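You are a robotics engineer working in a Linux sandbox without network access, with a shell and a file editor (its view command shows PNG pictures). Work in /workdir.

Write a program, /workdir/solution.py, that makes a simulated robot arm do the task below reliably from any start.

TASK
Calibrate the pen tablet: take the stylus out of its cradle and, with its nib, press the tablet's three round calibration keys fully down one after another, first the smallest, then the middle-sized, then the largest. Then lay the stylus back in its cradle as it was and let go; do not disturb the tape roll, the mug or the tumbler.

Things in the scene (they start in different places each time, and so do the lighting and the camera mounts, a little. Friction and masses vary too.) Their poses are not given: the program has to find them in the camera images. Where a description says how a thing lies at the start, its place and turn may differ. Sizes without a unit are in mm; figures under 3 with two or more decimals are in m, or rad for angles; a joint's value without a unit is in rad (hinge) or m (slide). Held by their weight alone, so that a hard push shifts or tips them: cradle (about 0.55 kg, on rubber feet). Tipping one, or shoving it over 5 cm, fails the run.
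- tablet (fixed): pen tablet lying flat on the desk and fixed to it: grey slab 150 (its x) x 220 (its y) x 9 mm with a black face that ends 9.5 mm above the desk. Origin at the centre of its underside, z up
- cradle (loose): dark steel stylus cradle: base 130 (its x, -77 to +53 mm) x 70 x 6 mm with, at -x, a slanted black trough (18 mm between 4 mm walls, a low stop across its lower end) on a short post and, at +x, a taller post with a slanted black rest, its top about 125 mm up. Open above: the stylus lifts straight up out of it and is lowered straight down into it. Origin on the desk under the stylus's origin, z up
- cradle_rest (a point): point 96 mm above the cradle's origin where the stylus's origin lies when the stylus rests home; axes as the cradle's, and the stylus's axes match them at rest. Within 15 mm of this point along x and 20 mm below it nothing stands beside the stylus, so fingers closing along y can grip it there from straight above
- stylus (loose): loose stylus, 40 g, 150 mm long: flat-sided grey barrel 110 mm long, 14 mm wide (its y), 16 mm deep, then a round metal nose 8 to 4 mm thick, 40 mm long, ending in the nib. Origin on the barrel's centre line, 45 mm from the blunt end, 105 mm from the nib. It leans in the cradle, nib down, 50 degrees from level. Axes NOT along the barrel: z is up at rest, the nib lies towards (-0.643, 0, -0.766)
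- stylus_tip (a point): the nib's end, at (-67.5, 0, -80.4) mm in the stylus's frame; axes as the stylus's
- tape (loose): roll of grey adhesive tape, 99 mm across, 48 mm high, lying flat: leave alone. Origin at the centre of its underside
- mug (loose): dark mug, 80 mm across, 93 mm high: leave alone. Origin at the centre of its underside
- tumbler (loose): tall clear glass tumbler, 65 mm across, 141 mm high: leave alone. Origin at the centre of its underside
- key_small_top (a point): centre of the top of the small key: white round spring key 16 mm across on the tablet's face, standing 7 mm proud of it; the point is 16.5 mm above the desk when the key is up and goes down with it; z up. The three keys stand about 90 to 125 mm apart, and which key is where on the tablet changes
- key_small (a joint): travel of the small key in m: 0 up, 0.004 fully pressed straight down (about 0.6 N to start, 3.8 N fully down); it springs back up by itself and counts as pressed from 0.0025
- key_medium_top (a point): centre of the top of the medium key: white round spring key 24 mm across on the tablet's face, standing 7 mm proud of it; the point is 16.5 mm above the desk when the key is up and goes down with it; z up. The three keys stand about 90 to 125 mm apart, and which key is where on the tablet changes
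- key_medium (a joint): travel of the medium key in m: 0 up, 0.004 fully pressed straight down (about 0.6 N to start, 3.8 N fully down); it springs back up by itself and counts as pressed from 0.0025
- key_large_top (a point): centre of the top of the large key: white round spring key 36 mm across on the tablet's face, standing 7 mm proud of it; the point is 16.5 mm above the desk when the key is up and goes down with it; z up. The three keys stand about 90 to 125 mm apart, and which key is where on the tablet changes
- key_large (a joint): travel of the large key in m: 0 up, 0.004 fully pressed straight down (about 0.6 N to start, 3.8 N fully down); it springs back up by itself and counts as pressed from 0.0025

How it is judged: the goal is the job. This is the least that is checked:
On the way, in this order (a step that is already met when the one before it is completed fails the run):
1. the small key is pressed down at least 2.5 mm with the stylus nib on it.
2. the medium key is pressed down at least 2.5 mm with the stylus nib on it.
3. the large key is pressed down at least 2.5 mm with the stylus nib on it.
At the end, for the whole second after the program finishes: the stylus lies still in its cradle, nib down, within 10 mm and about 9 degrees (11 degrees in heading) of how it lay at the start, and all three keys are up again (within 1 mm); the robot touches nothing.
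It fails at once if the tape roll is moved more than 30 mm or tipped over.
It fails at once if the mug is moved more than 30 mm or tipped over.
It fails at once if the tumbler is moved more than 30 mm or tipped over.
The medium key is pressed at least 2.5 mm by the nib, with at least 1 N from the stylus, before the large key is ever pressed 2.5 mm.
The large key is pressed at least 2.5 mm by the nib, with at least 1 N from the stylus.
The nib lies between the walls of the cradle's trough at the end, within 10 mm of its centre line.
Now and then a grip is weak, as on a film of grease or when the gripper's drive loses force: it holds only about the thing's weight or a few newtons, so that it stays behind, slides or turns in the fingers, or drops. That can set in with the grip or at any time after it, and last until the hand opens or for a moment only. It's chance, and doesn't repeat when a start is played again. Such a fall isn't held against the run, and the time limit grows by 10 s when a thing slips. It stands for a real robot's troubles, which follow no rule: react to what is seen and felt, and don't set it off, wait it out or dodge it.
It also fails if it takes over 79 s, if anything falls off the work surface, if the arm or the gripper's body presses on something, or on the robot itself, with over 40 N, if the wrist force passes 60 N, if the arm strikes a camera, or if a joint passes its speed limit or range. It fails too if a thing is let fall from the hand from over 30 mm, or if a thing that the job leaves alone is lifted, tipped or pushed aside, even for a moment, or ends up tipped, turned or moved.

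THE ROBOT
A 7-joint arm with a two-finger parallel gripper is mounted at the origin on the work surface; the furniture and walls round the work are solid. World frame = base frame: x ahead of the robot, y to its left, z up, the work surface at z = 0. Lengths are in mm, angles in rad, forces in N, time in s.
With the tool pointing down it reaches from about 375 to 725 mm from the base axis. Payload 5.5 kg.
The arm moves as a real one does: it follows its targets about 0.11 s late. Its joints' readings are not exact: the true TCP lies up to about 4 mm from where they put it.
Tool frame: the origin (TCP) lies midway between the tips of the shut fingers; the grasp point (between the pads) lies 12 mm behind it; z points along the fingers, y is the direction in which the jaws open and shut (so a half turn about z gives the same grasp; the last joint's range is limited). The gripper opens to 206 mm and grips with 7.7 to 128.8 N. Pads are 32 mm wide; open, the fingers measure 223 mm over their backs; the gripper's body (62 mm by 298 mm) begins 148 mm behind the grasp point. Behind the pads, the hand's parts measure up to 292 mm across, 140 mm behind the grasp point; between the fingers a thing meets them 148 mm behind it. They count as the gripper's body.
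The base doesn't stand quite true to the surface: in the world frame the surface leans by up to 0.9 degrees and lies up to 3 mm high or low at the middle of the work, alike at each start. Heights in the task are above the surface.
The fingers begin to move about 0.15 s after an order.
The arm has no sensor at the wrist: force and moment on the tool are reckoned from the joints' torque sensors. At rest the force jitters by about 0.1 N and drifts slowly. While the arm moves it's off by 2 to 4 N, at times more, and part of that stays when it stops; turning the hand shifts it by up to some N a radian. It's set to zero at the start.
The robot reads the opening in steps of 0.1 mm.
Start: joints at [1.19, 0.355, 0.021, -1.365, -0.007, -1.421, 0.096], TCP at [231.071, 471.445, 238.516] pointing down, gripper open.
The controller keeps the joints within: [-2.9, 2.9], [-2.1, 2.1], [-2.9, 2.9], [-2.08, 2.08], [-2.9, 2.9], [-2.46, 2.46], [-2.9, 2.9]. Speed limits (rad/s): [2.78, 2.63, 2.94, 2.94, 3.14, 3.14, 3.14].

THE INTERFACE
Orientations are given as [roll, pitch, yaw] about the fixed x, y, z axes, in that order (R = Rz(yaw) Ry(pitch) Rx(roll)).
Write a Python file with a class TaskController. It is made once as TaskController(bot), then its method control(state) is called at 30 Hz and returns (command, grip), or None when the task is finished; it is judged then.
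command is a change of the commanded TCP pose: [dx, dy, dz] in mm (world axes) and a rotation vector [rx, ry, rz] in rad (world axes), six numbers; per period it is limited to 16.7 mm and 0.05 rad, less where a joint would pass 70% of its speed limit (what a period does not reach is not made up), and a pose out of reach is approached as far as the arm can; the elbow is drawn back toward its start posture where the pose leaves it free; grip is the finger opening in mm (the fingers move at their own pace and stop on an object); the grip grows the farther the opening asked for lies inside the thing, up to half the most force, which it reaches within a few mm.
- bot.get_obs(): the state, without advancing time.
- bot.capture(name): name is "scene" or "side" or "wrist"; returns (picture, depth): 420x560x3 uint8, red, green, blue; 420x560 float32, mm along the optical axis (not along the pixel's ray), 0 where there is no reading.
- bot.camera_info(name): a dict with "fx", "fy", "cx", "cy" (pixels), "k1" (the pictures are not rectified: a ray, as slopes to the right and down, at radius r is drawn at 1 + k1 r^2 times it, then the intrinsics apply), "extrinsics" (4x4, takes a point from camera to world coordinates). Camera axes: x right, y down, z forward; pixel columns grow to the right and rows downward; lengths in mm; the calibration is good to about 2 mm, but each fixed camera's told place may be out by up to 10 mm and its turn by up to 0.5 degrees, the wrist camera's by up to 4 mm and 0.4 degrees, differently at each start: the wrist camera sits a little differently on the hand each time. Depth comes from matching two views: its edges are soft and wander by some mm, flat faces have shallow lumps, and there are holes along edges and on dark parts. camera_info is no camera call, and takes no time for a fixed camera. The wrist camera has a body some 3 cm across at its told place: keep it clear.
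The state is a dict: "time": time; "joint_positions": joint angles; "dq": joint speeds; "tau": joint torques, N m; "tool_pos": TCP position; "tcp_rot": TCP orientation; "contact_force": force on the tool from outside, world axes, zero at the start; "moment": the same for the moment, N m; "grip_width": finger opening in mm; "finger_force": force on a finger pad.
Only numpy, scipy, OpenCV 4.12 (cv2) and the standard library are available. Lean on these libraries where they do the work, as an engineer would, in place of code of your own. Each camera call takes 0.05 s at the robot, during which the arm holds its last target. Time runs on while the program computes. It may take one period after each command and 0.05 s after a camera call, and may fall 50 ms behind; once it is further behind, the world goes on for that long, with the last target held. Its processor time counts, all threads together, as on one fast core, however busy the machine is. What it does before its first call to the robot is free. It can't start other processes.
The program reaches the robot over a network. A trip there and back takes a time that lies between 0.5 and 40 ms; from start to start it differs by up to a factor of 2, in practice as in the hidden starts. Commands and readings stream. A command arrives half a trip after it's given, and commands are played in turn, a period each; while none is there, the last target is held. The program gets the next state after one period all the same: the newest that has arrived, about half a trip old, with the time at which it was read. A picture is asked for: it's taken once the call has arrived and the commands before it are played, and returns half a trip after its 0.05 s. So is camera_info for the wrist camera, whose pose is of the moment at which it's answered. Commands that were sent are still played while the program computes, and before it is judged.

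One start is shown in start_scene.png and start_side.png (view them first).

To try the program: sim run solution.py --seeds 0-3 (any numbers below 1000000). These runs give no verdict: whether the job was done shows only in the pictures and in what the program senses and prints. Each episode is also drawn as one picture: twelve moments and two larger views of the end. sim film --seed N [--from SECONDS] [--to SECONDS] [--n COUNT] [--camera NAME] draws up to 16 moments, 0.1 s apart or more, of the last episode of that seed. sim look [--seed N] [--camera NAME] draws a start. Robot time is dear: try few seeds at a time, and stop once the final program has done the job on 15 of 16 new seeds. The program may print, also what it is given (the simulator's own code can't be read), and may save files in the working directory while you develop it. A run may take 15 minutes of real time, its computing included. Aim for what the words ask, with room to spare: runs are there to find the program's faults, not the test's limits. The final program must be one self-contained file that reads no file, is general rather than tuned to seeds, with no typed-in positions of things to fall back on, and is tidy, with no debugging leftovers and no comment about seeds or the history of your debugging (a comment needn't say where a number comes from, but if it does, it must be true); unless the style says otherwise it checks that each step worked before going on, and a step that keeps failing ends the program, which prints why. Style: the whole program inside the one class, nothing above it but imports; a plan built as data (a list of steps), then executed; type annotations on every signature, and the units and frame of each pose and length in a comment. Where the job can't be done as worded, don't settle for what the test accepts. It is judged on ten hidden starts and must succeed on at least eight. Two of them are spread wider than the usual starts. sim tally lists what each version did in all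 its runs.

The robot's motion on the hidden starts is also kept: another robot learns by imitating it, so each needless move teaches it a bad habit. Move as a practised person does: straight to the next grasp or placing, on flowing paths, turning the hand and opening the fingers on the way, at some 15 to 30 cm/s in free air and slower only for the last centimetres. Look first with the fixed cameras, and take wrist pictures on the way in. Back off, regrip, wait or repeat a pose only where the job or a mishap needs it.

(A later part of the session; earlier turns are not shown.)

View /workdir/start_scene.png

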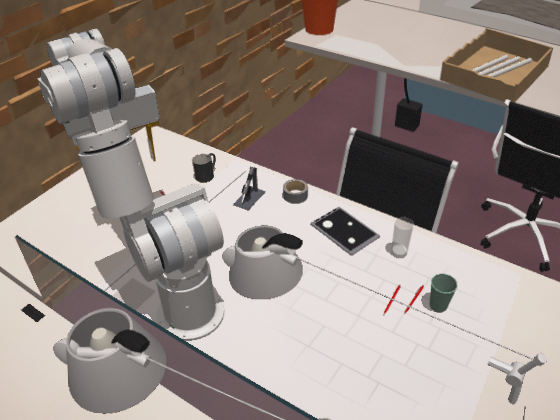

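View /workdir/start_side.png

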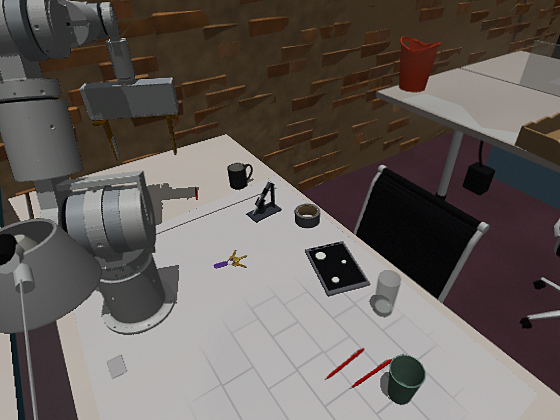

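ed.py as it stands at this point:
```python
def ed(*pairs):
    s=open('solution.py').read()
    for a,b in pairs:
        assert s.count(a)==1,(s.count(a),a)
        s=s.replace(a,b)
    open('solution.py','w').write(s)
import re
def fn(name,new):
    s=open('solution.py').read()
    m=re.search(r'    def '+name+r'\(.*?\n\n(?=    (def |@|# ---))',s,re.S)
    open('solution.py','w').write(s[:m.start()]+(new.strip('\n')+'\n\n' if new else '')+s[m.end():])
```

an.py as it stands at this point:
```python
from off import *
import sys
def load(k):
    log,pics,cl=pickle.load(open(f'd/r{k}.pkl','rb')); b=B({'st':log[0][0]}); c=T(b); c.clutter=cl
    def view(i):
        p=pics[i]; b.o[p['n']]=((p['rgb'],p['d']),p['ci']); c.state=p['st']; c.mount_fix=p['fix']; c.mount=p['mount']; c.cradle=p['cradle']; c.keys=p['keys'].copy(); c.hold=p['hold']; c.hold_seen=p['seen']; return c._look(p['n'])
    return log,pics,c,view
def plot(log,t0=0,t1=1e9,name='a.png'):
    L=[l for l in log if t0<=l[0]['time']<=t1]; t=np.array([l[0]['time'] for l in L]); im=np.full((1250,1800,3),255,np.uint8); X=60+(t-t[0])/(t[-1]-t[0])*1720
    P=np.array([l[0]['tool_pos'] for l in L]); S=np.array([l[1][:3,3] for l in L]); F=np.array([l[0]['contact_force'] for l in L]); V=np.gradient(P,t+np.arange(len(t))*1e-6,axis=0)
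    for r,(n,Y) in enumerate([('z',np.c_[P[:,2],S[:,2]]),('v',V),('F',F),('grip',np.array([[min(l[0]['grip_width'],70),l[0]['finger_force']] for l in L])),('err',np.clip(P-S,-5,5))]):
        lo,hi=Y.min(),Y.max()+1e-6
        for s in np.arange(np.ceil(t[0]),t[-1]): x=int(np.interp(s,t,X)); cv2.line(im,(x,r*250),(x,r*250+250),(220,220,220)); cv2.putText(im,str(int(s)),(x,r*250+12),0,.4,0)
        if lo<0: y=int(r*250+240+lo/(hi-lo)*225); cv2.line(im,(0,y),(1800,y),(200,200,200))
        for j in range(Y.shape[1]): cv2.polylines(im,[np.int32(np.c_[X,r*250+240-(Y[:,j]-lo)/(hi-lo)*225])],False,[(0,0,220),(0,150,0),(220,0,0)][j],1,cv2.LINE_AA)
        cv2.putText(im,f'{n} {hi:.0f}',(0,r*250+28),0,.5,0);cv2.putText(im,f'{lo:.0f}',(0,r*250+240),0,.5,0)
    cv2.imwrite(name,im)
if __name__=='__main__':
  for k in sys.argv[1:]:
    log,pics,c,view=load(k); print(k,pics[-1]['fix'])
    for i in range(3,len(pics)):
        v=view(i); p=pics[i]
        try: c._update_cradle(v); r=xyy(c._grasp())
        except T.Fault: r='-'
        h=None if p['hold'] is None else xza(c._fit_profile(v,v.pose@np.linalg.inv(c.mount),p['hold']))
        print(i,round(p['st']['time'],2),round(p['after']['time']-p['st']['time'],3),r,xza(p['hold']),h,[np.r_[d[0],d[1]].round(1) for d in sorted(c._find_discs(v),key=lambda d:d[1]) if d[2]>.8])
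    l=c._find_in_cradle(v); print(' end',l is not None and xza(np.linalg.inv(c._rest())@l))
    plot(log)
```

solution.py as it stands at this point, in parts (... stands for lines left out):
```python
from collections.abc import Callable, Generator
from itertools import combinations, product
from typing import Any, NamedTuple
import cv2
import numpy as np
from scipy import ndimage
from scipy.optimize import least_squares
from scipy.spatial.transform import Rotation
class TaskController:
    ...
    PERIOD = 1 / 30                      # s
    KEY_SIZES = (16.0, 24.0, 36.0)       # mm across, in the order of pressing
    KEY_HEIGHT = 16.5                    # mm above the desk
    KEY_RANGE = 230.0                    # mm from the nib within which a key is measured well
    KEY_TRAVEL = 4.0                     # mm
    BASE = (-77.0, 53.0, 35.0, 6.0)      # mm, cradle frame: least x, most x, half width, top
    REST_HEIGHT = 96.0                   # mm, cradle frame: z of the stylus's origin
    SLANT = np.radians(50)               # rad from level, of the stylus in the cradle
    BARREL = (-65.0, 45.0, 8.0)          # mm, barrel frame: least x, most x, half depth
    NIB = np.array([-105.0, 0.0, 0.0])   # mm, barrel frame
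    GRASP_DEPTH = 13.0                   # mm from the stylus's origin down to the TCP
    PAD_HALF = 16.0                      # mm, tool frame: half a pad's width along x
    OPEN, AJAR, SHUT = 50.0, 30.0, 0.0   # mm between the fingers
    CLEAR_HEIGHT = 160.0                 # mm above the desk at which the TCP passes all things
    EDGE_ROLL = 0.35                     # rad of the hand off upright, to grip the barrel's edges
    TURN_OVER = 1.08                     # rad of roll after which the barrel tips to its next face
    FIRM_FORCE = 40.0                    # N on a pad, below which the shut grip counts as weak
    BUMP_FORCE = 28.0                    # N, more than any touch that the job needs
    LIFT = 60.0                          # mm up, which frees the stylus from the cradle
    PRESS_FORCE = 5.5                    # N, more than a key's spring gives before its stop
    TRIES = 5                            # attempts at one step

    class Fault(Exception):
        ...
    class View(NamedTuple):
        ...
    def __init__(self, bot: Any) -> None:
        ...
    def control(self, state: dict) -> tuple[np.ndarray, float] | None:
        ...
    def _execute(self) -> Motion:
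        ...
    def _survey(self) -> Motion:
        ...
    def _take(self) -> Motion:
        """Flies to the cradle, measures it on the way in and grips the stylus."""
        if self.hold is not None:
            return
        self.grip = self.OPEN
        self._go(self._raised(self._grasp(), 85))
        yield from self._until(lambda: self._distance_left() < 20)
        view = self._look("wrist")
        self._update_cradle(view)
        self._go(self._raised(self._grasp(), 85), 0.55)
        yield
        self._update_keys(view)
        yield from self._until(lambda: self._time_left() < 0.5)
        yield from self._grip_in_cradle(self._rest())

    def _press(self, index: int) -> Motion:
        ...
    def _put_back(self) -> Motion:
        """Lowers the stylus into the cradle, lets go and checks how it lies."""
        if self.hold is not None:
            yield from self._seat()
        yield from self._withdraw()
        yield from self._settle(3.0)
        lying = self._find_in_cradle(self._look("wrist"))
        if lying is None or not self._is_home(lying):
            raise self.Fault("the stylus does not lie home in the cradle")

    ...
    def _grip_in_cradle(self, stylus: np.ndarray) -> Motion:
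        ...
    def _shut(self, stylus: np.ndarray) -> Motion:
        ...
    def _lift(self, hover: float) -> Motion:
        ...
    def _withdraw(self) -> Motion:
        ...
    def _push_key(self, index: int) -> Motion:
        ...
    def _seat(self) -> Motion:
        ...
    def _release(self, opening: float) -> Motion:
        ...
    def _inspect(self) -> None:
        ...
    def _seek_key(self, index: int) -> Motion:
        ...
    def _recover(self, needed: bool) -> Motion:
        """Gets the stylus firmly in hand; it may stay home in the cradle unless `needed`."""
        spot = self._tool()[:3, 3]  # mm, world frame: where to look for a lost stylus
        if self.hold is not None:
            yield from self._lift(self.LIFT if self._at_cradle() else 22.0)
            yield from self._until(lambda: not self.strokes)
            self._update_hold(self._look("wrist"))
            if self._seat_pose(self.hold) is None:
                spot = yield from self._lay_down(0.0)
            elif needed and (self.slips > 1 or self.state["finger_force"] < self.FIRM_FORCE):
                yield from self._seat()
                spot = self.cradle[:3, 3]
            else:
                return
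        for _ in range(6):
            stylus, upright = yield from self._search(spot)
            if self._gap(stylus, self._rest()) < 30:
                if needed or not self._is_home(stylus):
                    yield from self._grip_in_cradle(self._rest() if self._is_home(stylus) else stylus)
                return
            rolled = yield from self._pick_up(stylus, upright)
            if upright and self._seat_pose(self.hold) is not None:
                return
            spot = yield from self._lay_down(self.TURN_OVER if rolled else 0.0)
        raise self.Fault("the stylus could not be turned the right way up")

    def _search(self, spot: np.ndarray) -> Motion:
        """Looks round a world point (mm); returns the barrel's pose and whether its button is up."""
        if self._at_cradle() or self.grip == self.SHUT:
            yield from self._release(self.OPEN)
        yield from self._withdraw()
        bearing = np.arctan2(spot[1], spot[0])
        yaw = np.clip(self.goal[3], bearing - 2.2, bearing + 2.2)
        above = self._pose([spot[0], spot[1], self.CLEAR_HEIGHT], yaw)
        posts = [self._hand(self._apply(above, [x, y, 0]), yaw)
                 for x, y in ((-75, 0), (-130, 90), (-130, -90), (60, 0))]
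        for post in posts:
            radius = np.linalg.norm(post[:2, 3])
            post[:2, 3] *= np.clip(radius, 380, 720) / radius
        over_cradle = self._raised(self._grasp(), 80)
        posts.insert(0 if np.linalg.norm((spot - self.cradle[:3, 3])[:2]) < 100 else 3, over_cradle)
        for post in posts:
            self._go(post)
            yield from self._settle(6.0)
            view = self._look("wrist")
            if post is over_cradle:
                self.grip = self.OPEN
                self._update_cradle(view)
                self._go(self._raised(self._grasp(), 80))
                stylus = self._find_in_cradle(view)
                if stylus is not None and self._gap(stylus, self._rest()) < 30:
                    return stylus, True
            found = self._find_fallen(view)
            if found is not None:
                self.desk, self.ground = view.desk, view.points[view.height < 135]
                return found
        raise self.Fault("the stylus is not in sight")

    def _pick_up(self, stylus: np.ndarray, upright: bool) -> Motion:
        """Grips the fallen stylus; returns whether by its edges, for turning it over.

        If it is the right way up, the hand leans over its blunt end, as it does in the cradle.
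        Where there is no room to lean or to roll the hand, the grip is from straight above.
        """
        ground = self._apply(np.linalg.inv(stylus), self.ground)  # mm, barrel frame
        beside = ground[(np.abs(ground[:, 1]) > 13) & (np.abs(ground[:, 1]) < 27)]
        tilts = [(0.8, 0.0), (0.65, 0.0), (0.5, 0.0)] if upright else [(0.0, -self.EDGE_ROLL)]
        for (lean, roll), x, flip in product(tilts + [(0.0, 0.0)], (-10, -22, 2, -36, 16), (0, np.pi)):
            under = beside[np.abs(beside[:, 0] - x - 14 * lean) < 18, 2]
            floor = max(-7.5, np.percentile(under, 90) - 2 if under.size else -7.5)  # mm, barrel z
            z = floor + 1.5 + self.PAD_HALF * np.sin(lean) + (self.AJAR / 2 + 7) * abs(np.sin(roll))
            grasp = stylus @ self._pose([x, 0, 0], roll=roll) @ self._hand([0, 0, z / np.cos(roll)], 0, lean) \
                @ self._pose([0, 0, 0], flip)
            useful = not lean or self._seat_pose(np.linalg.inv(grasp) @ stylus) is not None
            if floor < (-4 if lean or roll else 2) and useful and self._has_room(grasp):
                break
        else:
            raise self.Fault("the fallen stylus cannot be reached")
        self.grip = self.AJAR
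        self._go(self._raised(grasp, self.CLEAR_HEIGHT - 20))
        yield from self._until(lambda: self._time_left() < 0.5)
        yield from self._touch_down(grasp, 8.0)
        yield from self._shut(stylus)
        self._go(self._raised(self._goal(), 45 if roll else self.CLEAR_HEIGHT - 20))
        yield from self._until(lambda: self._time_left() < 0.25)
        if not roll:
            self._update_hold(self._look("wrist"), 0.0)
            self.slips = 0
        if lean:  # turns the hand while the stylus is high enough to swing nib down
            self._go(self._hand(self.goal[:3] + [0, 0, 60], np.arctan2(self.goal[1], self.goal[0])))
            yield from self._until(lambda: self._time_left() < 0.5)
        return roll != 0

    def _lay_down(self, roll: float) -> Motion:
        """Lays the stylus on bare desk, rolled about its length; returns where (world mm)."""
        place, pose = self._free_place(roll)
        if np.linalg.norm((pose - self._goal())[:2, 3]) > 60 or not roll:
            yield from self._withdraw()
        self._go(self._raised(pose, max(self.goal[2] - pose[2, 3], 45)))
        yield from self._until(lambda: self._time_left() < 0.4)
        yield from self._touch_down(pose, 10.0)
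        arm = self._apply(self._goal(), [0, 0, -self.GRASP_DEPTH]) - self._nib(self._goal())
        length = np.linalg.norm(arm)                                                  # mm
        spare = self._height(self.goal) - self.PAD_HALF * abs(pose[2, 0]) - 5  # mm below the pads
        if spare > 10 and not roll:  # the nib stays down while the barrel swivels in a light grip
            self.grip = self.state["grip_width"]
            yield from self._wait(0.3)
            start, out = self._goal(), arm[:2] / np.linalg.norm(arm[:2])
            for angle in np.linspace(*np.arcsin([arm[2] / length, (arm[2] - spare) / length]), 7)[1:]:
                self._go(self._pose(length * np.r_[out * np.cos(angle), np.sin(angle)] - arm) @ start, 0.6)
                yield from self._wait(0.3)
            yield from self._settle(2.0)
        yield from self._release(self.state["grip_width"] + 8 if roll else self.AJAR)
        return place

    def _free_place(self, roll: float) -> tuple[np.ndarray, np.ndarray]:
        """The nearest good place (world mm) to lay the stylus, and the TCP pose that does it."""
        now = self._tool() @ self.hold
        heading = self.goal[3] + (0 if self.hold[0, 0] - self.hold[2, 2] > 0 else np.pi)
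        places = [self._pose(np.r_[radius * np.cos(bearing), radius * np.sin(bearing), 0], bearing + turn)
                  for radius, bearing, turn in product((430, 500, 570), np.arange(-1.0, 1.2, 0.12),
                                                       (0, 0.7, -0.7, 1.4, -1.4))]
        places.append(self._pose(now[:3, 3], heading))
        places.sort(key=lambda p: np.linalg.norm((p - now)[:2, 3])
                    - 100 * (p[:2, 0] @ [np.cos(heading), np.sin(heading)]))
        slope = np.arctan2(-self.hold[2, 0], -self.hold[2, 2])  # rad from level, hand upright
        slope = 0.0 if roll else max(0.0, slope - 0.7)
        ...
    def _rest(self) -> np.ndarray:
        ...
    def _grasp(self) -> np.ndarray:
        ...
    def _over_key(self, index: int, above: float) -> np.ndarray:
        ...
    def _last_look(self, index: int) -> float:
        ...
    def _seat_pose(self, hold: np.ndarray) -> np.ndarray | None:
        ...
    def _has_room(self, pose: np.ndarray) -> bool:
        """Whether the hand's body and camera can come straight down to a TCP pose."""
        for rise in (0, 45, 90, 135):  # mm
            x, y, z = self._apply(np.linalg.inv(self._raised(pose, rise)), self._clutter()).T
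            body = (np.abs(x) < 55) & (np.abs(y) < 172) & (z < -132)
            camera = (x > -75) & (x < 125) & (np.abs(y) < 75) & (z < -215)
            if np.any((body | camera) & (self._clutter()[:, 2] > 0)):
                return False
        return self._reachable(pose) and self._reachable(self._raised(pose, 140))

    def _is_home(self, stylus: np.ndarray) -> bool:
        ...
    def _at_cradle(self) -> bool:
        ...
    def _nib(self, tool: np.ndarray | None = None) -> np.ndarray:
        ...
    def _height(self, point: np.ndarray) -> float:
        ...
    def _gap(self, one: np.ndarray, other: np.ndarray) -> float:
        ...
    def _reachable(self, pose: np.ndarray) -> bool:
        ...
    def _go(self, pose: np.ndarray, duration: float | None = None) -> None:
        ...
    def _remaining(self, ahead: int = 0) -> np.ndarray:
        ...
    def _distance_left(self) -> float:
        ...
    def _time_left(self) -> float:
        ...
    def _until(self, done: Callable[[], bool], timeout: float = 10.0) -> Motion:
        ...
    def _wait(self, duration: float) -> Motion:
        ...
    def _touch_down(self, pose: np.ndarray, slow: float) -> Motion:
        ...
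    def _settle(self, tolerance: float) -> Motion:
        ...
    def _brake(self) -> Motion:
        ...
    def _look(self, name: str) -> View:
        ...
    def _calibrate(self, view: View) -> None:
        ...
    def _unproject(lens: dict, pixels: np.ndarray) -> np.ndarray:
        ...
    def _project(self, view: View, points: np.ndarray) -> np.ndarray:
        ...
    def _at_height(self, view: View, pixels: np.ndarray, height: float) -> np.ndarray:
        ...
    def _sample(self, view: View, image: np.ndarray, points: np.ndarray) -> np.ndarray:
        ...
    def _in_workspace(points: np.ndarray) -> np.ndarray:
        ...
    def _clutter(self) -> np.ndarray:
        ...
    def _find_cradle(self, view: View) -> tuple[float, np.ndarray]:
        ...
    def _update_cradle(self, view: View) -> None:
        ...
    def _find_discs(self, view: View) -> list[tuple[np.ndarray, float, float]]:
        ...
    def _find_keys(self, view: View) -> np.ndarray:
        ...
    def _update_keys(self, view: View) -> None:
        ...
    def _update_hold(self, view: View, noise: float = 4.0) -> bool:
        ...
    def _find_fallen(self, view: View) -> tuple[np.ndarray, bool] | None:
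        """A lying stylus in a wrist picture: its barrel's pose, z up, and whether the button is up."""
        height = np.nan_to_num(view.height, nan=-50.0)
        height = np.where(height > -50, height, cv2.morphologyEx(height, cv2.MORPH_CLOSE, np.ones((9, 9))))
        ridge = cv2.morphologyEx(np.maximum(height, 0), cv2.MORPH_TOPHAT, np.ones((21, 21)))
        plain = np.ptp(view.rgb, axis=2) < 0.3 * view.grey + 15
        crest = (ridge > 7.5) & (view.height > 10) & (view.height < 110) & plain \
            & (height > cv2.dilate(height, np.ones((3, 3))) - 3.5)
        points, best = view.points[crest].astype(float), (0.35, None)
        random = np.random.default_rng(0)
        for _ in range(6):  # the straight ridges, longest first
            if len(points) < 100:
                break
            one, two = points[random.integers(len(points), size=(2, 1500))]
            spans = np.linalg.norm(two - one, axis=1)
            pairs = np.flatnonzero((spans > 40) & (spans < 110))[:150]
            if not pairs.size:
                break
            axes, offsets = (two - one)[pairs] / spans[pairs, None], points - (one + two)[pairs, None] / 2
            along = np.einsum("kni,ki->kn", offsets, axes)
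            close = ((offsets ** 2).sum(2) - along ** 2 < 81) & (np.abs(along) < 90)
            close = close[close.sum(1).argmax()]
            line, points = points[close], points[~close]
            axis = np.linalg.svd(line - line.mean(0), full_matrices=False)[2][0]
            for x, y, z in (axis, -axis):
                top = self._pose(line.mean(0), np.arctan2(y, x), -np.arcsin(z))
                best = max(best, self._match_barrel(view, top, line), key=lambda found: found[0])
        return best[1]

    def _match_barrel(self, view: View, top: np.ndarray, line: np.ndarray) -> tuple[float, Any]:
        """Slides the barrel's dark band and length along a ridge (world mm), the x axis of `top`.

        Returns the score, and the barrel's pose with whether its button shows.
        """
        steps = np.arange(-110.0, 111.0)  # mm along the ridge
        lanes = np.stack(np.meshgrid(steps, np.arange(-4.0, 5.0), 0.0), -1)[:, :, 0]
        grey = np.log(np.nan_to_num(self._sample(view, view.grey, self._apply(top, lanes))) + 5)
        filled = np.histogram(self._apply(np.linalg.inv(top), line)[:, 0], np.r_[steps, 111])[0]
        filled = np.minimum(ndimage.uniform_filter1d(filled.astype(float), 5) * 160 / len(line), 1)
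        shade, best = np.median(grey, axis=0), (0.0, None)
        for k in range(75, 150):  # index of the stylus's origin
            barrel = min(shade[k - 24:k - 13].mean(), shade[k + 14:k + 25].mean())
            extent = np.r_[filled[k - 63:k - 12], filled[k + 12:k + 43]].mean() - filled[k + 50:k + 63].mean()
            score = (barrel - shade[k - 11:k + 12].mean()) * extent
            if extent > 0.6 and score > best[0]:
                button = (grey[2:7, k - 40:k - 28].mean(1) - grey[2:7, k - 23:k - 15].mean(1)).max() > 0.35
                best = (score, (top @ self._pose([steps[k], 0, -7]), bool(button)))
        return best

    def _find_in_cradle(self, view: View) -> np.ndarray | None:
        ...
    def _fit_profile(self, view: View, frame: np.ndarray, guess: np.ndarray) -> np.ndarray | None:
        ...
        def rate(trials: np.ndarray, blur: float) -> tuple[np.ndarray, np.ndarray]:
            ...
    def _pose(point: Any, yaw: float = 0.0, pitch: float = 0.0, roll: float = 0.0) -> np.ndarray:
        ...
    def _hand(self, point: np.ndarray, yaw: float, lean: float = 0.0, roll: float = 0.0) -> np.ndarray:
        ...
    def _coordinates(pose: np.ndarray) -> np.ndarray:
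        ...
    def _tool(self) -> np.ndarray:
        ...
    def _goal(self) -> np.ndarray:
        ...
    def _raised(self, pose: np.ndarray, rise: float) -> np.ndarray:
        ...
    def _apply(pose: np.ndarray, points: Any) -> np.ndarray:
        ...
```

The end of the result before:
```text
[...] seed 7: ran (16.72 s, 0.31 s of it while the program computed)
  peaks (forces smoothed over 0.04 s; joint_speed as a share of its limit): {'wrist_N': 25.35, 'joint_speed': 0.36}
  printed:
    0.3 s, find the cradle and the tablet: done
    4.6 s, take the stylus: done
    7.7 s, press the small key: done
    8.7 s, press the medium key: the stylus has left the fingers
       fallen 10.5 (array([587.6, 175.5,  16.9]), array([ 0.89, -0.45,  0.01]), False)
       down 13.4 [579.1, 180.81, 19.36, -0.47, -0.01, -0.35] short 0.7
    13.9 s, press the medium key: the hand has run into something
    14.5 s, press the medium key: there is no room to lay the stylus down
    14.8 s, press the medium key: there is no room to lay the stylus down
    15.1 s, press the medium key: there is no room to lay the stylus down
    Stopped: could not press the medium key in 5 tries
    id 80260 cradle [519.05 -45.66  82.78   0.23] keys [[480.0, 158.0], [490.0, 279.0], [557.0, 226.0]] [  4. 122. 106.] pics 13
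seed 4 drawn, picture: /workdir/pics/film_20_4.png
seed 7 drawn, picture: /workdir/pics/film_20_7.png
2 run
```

```bash
cd /workdir; sed -i 's/c.clutter=cl/c.clutter=cl; c.desk=np.zeros(3)/' an.py; cat > v9.py <<'E'
from an import *
t=[]
for a in sys.argv[1:]:
    k,t0,t1=a.split(':'); log,pics,c,view=load(k)
    for i,p in enumerate(pics):
        if float(t0)<p['st']['time']<float(t1):
            im=cv2.resize((255*(p['rgb'][90:310,170:390,::-1]/255)**.7).astype(np.uint8),None,fx=2.2,fy=2.2,interpolation=cv2.INTER_CUBIC); cv2.putText(im,f"{k} {i} {p['st']['time']:.1f}",(5,20),0,.6,(0,0,255),2); t.append(im)
while len(t)%4:t.append(t[0]*0)
cv2.imwrite('a.png',np.vstack([np.hstack(t[i:i+4]) for i in range(0,len(t),4)]))
E
python3 v9.py 59240:8.2:32 80260:8:15
python3 - <<'E'
from an import *
for k,spans in (('59240',((21.9,22.9),(25.5,26.5))),('80260',((13.2,14.2),))):
  log,*_=load(k)
  for a,b in spans:
    for st,S,g in log[::2]:
        if a<st['time']<b: print(round(st['time'],2),st['tool_pos'],S[2,3].round(1),st['contact_force'],round(st['grip_width'],1),round(st['finger_force']),g)
    print()
E
```

View /workdir/a.png

```text
21.91 [497.77  47.17  12.96] 9.3 [3.73 5.07 1.99] 30.0 0 30.0
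21.98 [497.46  47.97  11.48] 8.2 [4.07 5.19 1.67] 30.0 0 30.0
22.04 [497.28  48.7   10.09] 8.2 [4.7  5.75 1.38] 30.0 0 30.0
22.11 [497.19  48.95   9.09] 8.2 [ 6.83  3.56 12.7 ] 30.0 6 0.0
22.18 [497.25  48.86   8.98] 8.2 [ 5.57  4.2  16.67] 30.0 8 0.0
22.24 [497.3   48.89   8.96] 8.2 [ 3.52  3.57 17.4 ] 30.0 8 0.0
22.31 [497.6   49.2    8.75] 8.2 [4.29 6.01 0.45] 25.8 0 0.0
22.38 [497.42  49.75   8.55] 8.3 [5.66 3.27 9.89] 15.0 61 0.0
22.51 [497.37  49.74   8.44] 9.8 [ 3.13  6.55 24.75] 14.9 63 0.0
22.57 [497.35  49.76   8.35] 14.3 [2.51 4.69 4.35] 13.7 40 0.0
22.64 [497.37  49.99   8.28] 21.6 [4.17 4.52 3.66] 13.8 26 0.0
22.71 [495.98  50.     9.6 ] 30.7 [ 6.09  5.42 -2.65] 13.8 26 0.0
22.77 [492.45  49.2   15.53] 39.8 [ 3.28  5.53 -3.43] 13.8 26 0.0
22.84 [491.93  48.71  25.23] 46.4 [ 3.33  4.59 -3.7 ] 13.8 26 0.0

25.51 [500.57  49.39  12.56] 9.6 [ 3.91  4.18 -0.26] 13.8 26 0.0
25.57 [500.42  49.35  11.32] 8.6 [ 3.93  4.46 -0.21] 13.8 26 0.0
25.64 [500.39  49.33  10.17] 7.6 [ 4.31  4.79 -0.26] 13.8 26 0.0
25.71 [500.41  49.33   9.09] 7.6 [ 4.68  4.9  -0.13] 13.8 26 0.0
25.77 [500.32  49.29   8.24] 7.6 [4.64 5.05 2.57] 13.8 26 30.0
25.84 [500.19  49.2    8.  ] 7.6 [5.06 5.34 3.  ] 13.8 26 30.0
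25.91 [500.2   49.19   7.99] 7.6 [4.91 4.92 1.18] 14.1 0 30.0
25.98 [500.04  49.13   8.03] 7.6 [-4.45  3.13 13.5 ] 23.5 6 30.0
26.04 [498.21  48.55   8.41] 9.8 [-12.33   6.26  49.16] 28.1 25 30.0
26.11 [497.63  48.4    8.49] 11.2 [-8.5   7.7  59.99] 29.3 30 30.0
26.18 [497.34  48.29   8.74] 11.8 [ 1.85 10.87 30.04] 29.6 15 30.0
26.24 [497.1   48.3    9.14] 11.9 [7.28 6.06 9.27] 29.9 5 30.0
26.31 [496.94  48.26   9.29] 12.9 [9.36 6.42 4.72] 30.0 3 30.0
26.38 [496.86  48.24   9.34] 16.2 [8.64 6.17 2.76] 30.1 2 30.0
26.44 [497.01  48.25   9.68] 22.5 [ 4.66  5.21 -1.76] 30.1 0 30.0

13.21 [579.61 181.22  23.1 ] 19.9 [-0.06 -1.26  2.12] 30.0 0 30.0
13.28 [579.4  181.16  21.72] 19.4 [-0.14 -1.55  2.23] 30.0 0 30.0
13.34 [579.3  181.15  20.48] 19.4 [-0.02 -1.59  1.91] 30.0 0 30.0
13.41 [579.12 181.09  19.71] 19.4 [-0.04 -1.58  1.94] 30.0 0 0.0
13.47 [579.02 181.01  19.43] 19.4 [ 0.04 -1.58  2.22] 30.0 0 0.0
13.54 [579.02 181.02  19.2 ] 19.4 [ 0.08 -1.71  2.31] 29.6 0 0.0
13.61 [579.01 180.98  19.  ] 19.4 [-0.85 -2.96  3.74] 19.7 0 0.0
13.75 [579.15 180.94  18.78] 19.9 [-5.98  0.49 25.36] 15.7 64 0.0
13.82 [579.26 180.91  18.79] 22.8 [-6.14  0.46 25.65] 15.7 64 0.0
13.88 [579.42 180.87  18.77] 24.6 [-6.97  0.38 27.89] 15.7 64 0.0
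13.95 [579.62 181.18  19.02] 23.4 [-0.32 -1.97  1.47] 15.7 62 0.0
14.02 [579.81 181.93  19.48] 22.8 [ 0.23 -1.54  0.82] 15.7 62 0.0
14.08 [579.77 182.12  20.1 ] 22.6 [ 0.3  -1.75  0.42] 15.7 62 0.0
14.15 [579.53 181.93  20.53] 23.4 [ 0.18 -2.15  0.13] 15.7 62 0.0
```

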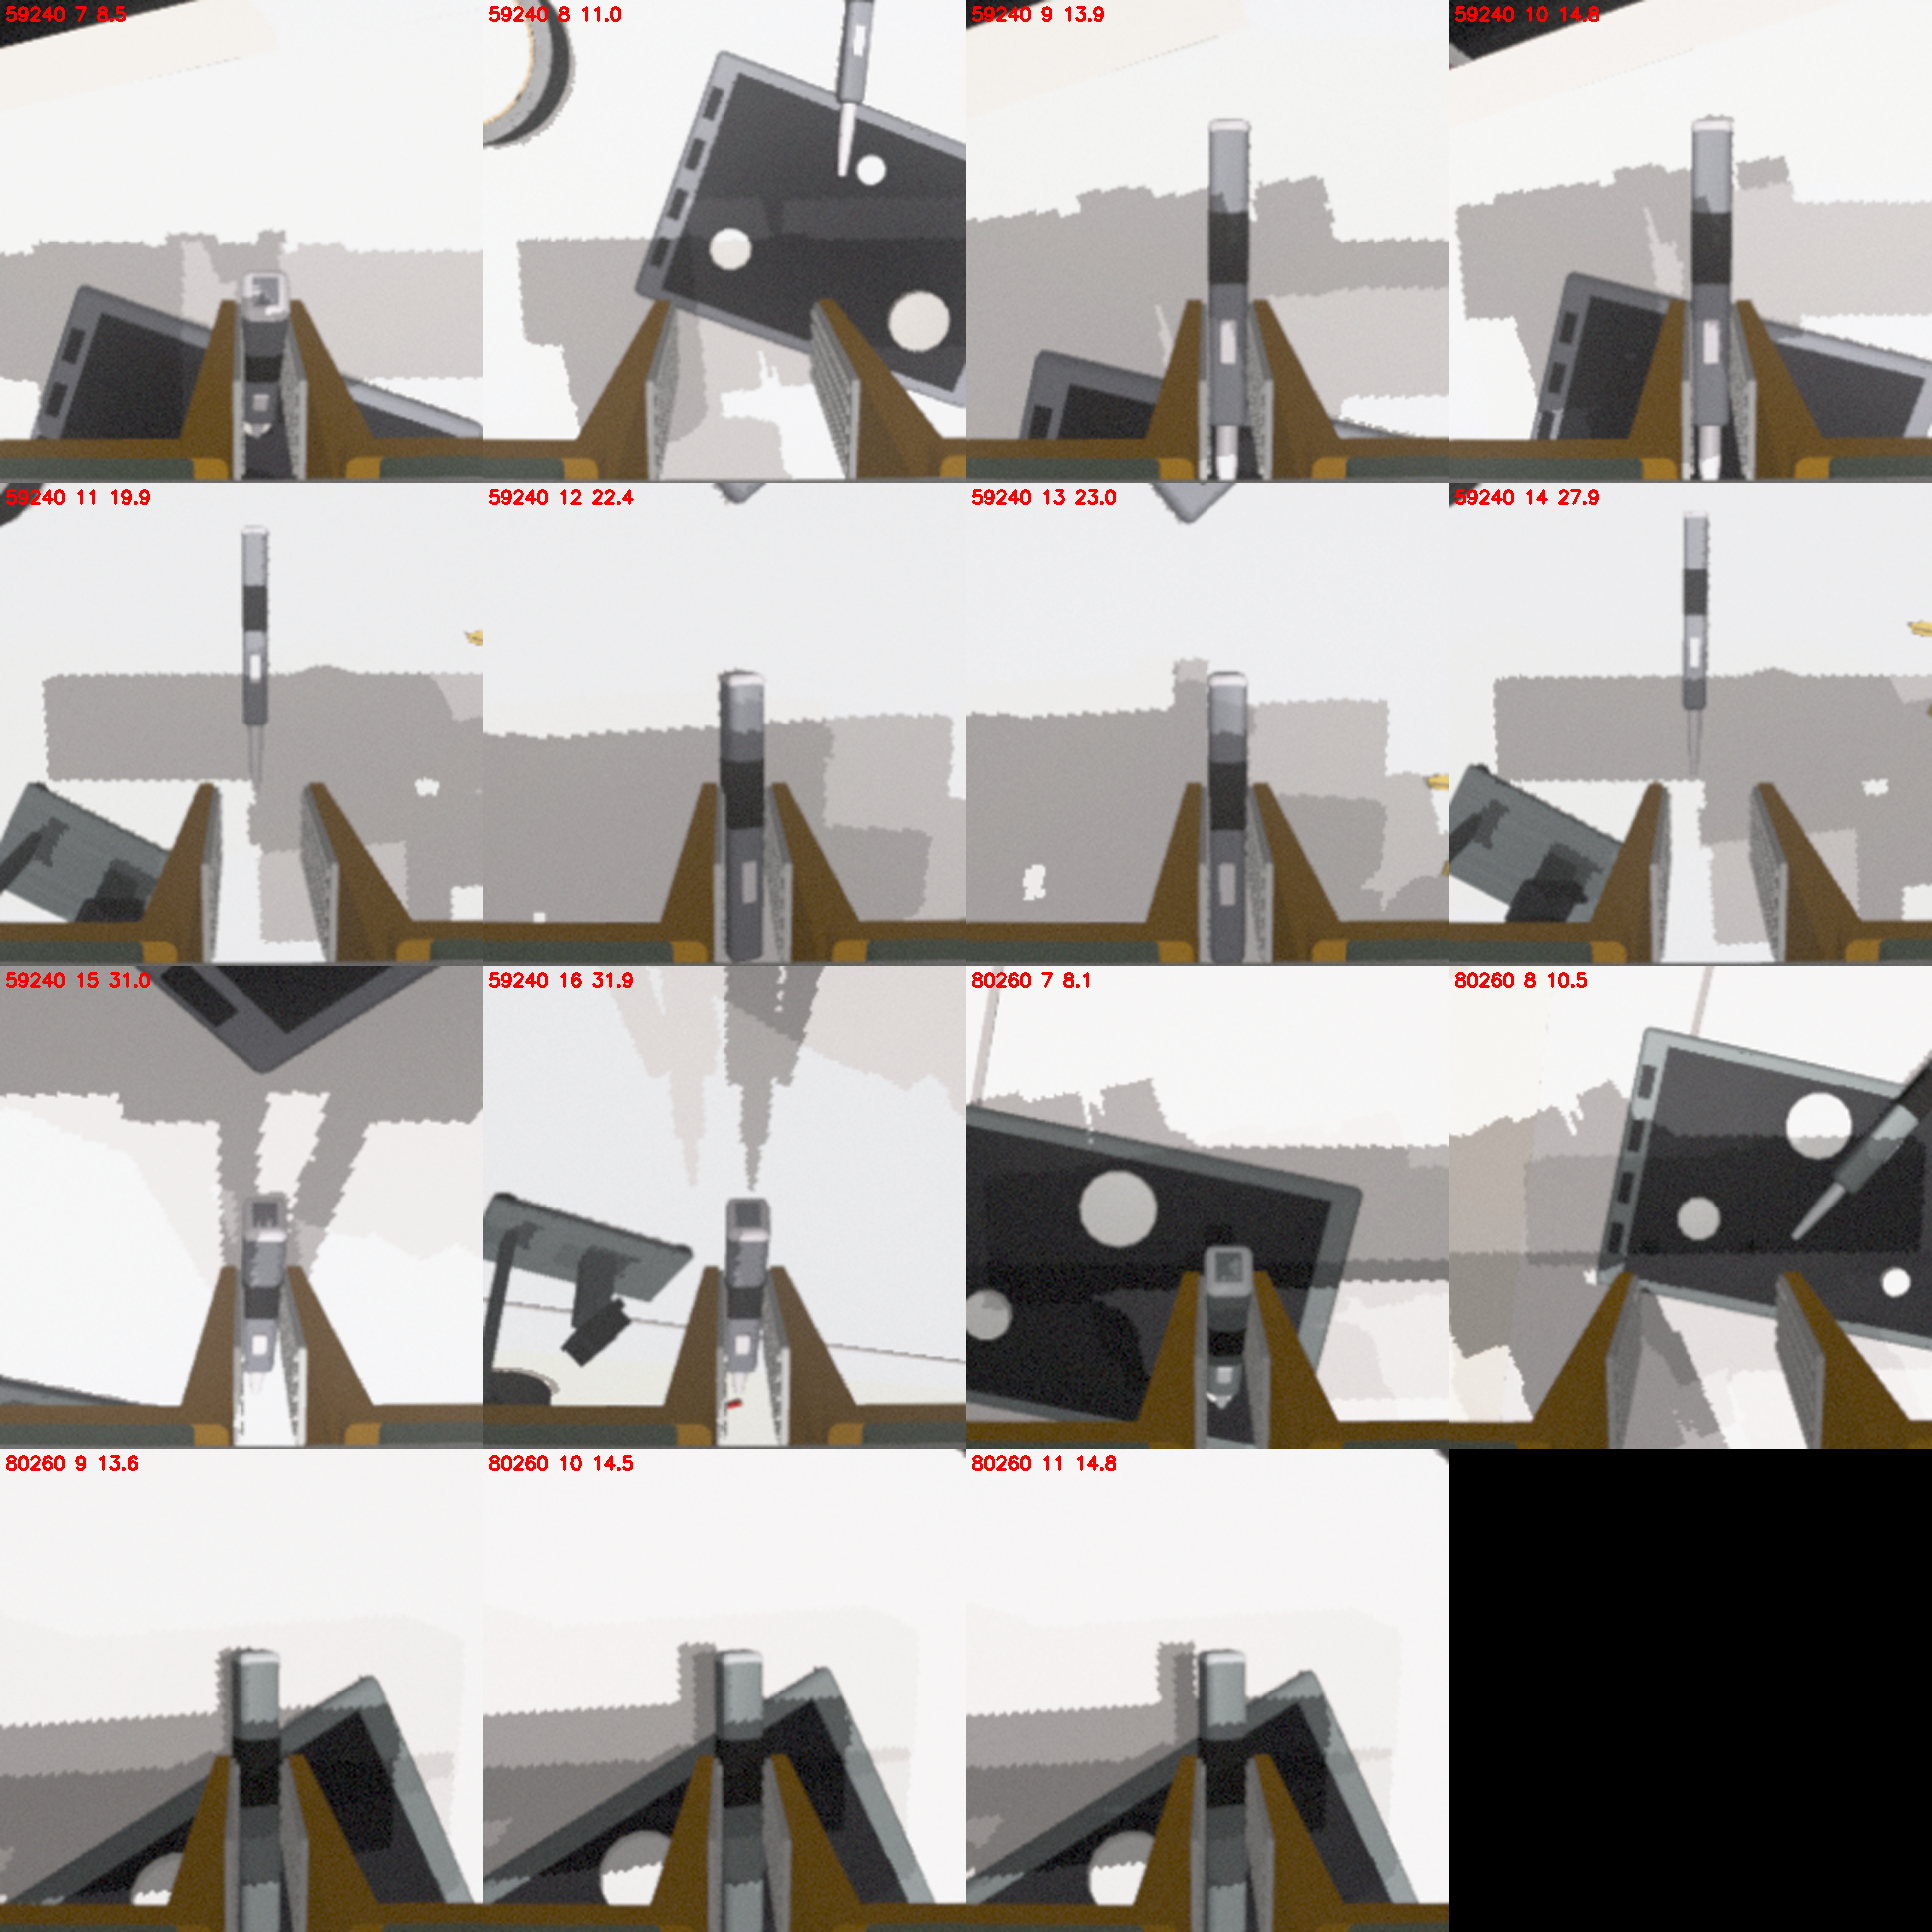

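```bash
cd /workdir; cat > e3.py <<'E'
from ed import *
fn('_pick_up','''
    def _pick_up(self, stylus: np.ndarray, upright: bool) -> Motion:
        """Lifts the fallen stylus, whose barrel has the pose `stylus`.

        If it is the right way up, the hand leans over its blunt end, as it does in the cradle.
        If not, or if there is no room to lean, it is gripped from above to be laid elsewhere.
        """
        leans = (0.8, 0.65, 0.5, 0.0) if upright else (0.0,)  # rad
        for lean, x, flip in product(leans + (-0.3, 0.3), (-10, -22, 2, -36, 16), (0, np.pi)):
            floor = self._floor(stylus, (x + 14 * lean - 18, x + 14 * lean + 18), (13, 29))
            z = floor + 1.5 + self.PAD_HALF * abs(np.sin(lean))  # x and z: mm, barrel frame
            grasp = stylus @ self._hand([x, 0, z], 0, lean) @ self._pose([0, 0, 0], flip)
            useful = lean < 0.4 or self._seat_pose(np.linalg.inv(grasp) @ stylus) is not None
            if floor < (-4 if lean else 2) and useful and self._has_room(grasp):
                break
        else:
            raise self.Fault("the fallen stylus cannot be reached")
        self.grip = self.AJAR
        yield from self._come_down(grasp)
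        yield from self._shut(stylus)
        yield from self._withdraw()
        self._update_hold(self._look("wrist"))
        if lean > 0.4:  # rights the hand, rising as the nib swings down
            self._go(self._hand(self.goal[:3] + [0, 0, 60], np.arctan2(self.goal[1], self.goal[0])))
            yield from self._until(lambda: self._time_left() < 0.5)

    def _turn_over(self, stylus: np.ndarray) -> Motion:
        """Grips the fallen stylus by its ends and rolls it onto its next face.

        Returns where it then lies (world mm), or None if its ends cannot be reached.
        """
        floor = max(self._floor(stylus, span, (0, 20)) for span in ((-132, -109), (52, 76)))
        grasps = [stylus @ self._hand([-29, 0, floor + 1.5], yaw) for yaw in (np.pi / 2, -np.pi / 2)]
        grasp = min(filter(self._has_room, grasps), default=None,
                    key=lambda pose: abs(self._coordinates(pose)[3] - self.goal[3]))
        if floor > -4.5 or grasp is None:
            return None
        self.grip = self.LENGTH + 22
        yield from self._come_down(grasp)
        view = self._look("wrist")
        towards = np.sign(self._apply(np.linalg.inv(stylus), view.pose[:3, 3])[1])
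        facing = self._shows_button(view, stylus @ self._pose([0, 0, 0], roll=-towards * np.pi / 2))
        place, pose = self._free_place(np.linalg.inv(grasp) @ stylus,
                                       self.TURN_OVER * (towards if facing else -towards))
        self.grip = self.LENGTH - 4
        yield from self._wait(0.5)
        yield from self._withdraw()
        yield from self._come_down(pose)
        self.grip = self.LENGTH + 22
        yield from self._wait(0.4)
        return place

    def _floor(self, stylus: np.ndarray, along: tuple[float, float], aside: tuple[float, float]) -> float:
        """How low fingertips can go (z) in a span of x and of |y|; all in mm, barrel frame."""
        x, y, z = self._apply(np.linalg.inv(stylus), self.ground).T
        under = z[(x > along[0]) & (x < along[1]) & (np.abs(y) > aside[0]) & (np.abs(y) < aside[1])]
        return max(-7.5, np.percentile(under, 95) - 2) if under.size else -7.5

    def _come_down(self, pose: np.ndarray) -> Motion:
        """Travels above the things to a TCP pose near the desk and goes straight down to it."""
        self._go(self._raised(pose, max(self.goal[2] - pose[2, 3], 100)))
        yield from self._until(lambda: self._time_left() < 0.45)
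        yield from self._touch_down(pose, 8.0)
''')
fn('_lay_down','''
    def _lay_down(self) -> Motion:
        """Lays the held stylus on bare desk; returns where (world mm)."""
        place, pose = self._free_place(self.hold, 0.0)
        yield from self._lift(self.CLEAR_HEIGHT - self.KEY_HEIGHT)
        yield from self._until(lambda: self._distance_left() < 20)
        yield from self._come_down(pose)
        arm = self._apply(self._goal(), [0, 0, -self.GRASP_DEPTH]) - self._nib(self._goal())
        length = np.linalg.norm(arm)  # mm from the nib to the grip
        spare = self._height(self.goal) - self.PAD_HALF * abs(pose[2, 0]) - 5  # mm below the pads
        if spare > 10:  # the nib stays down while the barrel swivels level in a light grip
            self.grip = self.state["grip_width"]
            yield from self._wait(0.3)
            start, out = self._goal(), arm[:2] / np.linalg.norm(arm[:2])
            for angle in np.linspace(*np.arcsin([arm[2] / length, (arm[2] - spare) / length]), 7)[1:]:
                swung = length * np.r_[out * np.cos(angle), np.sin(angle)]
                self._go(self._pose(swung - arm) @ start, 0.7)
                yield from self._wait(0.35)
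            yield from self._settle(2.0)
        yield from self._release(self.AJAR)
        return place
''')
fn('_free_place','''
    def _free_place(self, hold: np.ndarray, roll: float) -> tuple[np.ndarray, np.ndarray]:
        """The nearest place (world mm) good for a regrip, and the TCP pose to lay the stylus there.

        `hold` is the barrel frame in the tool frame; `roll` turns the barrel about its length.
        """
        slope = 0.0 if roll else np.arctan2(-hold[2, 0], -hold[2, 2])  # rad, with the hand upright
        laid = self._pose(self.NIB + [0, 0, 11 if roll else 0], pitch=-max(0.0, slope - 0.7)) \\
            @ self._pose(-self.NIB, roll=roll) @ np.linalg.inv(hold)  # TCP in the place's frame
        places = [self._pose([0, 0, 0], bearing) @ self._pose([radius, 0, 0], turn)
                  for radius, bearing, turn in product((400, 460, 530, 600), np.arange(-1.3, 1.2, 0.12),
                                                       (0, 0.7, -0.7, 1.4, -1.4))]
        places.sort(key=lambda place: np.linalg.norm(
            (self._coordinates(place @ laid) - self.goal)[:4] * [1, 1, 0, 200]))
        for place in places:
            place[2, 3] += self.BARREL[2] - self._height(place[:3, 3])
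            x, y, _ = self._apply(np.linalg.inv(place), self._clutter()).T
            bare = not np.any((x > -140) & (x < 85) & (np.abs(y) < 45))
            if bare and self._has_room(place @ laid) and self._has_room(place @ self._hand([0, 0, 0], 0, 0.8)):
                return place[:3, 3], place @ laid
        raise self.Fault("there is no room to lay the stylus down")
''')
ed(("yield from self._lay_down(0.0)","yield from self._lay_down()"),
("""            rolled = yield from self._pick_up(stylus, upright)
            if upright and self._seat_pose(self.hold) is not None:
                return
            spot = yield from self._lay_down(self.TURN_OVER if rolled else 0.0)
""","""            spot = None if upright else (yield from self._turn_over(stylus))
            if spot is None:
                yield from self._pick_up(stylus, upright)
                if upright and self._seat_pose(self.hold) is not None:
                    return
                spot = yield from self._lay_down()
"""),
("    EDGE_ROLL = 0.35                     # rad of the hand off upright, to grip the barrel's edges\n",""),
("    NIB = np","    LENGTH = 150.0                       # mm, of the stylus\n    NIB = np"),
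("""        yield from self._withdraw()
        bearing =""","""        yield from self._withdraw()
        self.grip = self.OPEN
        bearing ="""),
("""                self.grip = self.OPEN
                self._update_cradle""","""                self._update_cradle"""),
("if self._at_cradle() or self.grip == self.SHUT:","if self.grip < self.AJAR:"),
("""                button = (grey[2:7, k - 40:k - 28].mean(1) - grey[2:7, k - 23:k - 15].mean(1)).max() > 0.35
                best = (score, (top @ self._pose([steps[k], 0, -7]), bool(button)))
        return best
""",'''                best = (score, top @ self._pose([steps[k], 0, -6.5]))
        return best

    def _shows_button(self, view: View, stylus: np.ndarray) -> bool:
        """Whether the light button is on the +z face of a barrel with the pose `stylus`."""
        x, y = np.meshgrid(np.arange(-60.0, -15.0), np.arange(-9.0, 9.5, 0.5))  # mm, barrel frame
        face = self._apply(stylus, np.dstack([x, y, np.full_like(x, self.BARREL[2])]))
        grey = np.log(np.nan_to_num(self._sample(view, view.grey, face)) + 5)
        stripe = ndimage.white_tophat(grey, (21, 1))[6:-6].max(0)
        return np.median(stripe[20:32]) - np.median(np.r_[stripe[:14], stripe[38:]]) > 0.15
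'''),
("""        return best[1]

    def _match""","""        return None if best[1] is None else (best[1], self._shows_button(view, best[1]))

    def _match"""),
("Returns the score, and the barrel's pose with whether its button shows.","Returns the score and the barrel's pose."),
("camera = (x > -75) & (x < 125) & (np.abs(y) < 75) & (z < -215)","wrist = (np.abs(x) < 125) & (np.abs(y) < 110) & (z < -215)  # with the camera"),
("(body | camera)","(body | wrist)"),
)
E
python3 e3.py; cat > v10.py <<'E'
from an import *
import itertools
for k,ii in (('59240',(8,11,14)),('80260',(8,))):
    log,pics,c,view=load(k)
    for i in ii: v=view(i); t=time.time(); r=c._find_fallen(v); print(k,i,xyy(r[0]),r[1],time.time()-t)
    S=r[0]; c.desk=v.desk
    for g,roll in ((c._hand([-10,0,-6],0),0),(c._hand([-29,0,-6],np.pi/2),1.08),(c._hand([-29,0,-6],np.pi/2),-1.08),(c._hand([-29,0,-6],-np.pi/2),1.08),(c._hand([-29,0,-6],-np.pi/2),-1.08),(c._hand([-13,0,0],0,1.5),0)):
        c.goal=c._coordinates(S@g); t=time.time()
        try: p,pose=c._free_place(np.linalg.inv(g),roll); print('  ',c.goal,c._coordinates(pose),round(time.time()-t,2))
        except T.Fault as e: print('  ',e)
E
python3 v10.py
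```

```text
59240 8 [ 670.89 -222.24    6.82  -18.06] True 0.1309957504272461
59240 11 [499.46  37.51   7.22 -74.65] True 0.10353517532348633
59240 14 [500.76  38.24   7.18 -74.09] True 0.10265374183654785
   [498.03  47.82   1.12  -1.29  -0.01  -0.  ] [447.03  69.5    0.4   -0.56   0.    -0.  ] 0.04
   there is no room to lay the stylus down
   there is no room to lay the stylus down
   there is no room to lay the stylus down
   there is no room to lay the stylus down
   [497.2   50.74   7.1   -1.29   1.49  -0.  ] [420.84  85.92  72.39  -0.56   0.7   -0.  ] 0.03
80260 8 [587.99 175.45  17.36 -26.64] True 0.14121699333190918
   [579.11 179.91  11.26  -0.47  -0.01  -0.  ] [ 495.06 -336.13    2.23    0.82    0.     -0.  ] 0.05
   there is no room to lay the stylus down
   there is no room to lay the stylus down
   there is no room to lay the stylus down
   there is no room to lay the stylus down
   [576.37 181.28  17.23  -0.47   1.49  -0.  ] [ 473.97 -358.72   74.23    0.82    0.7    -0.  ] 0.05
```

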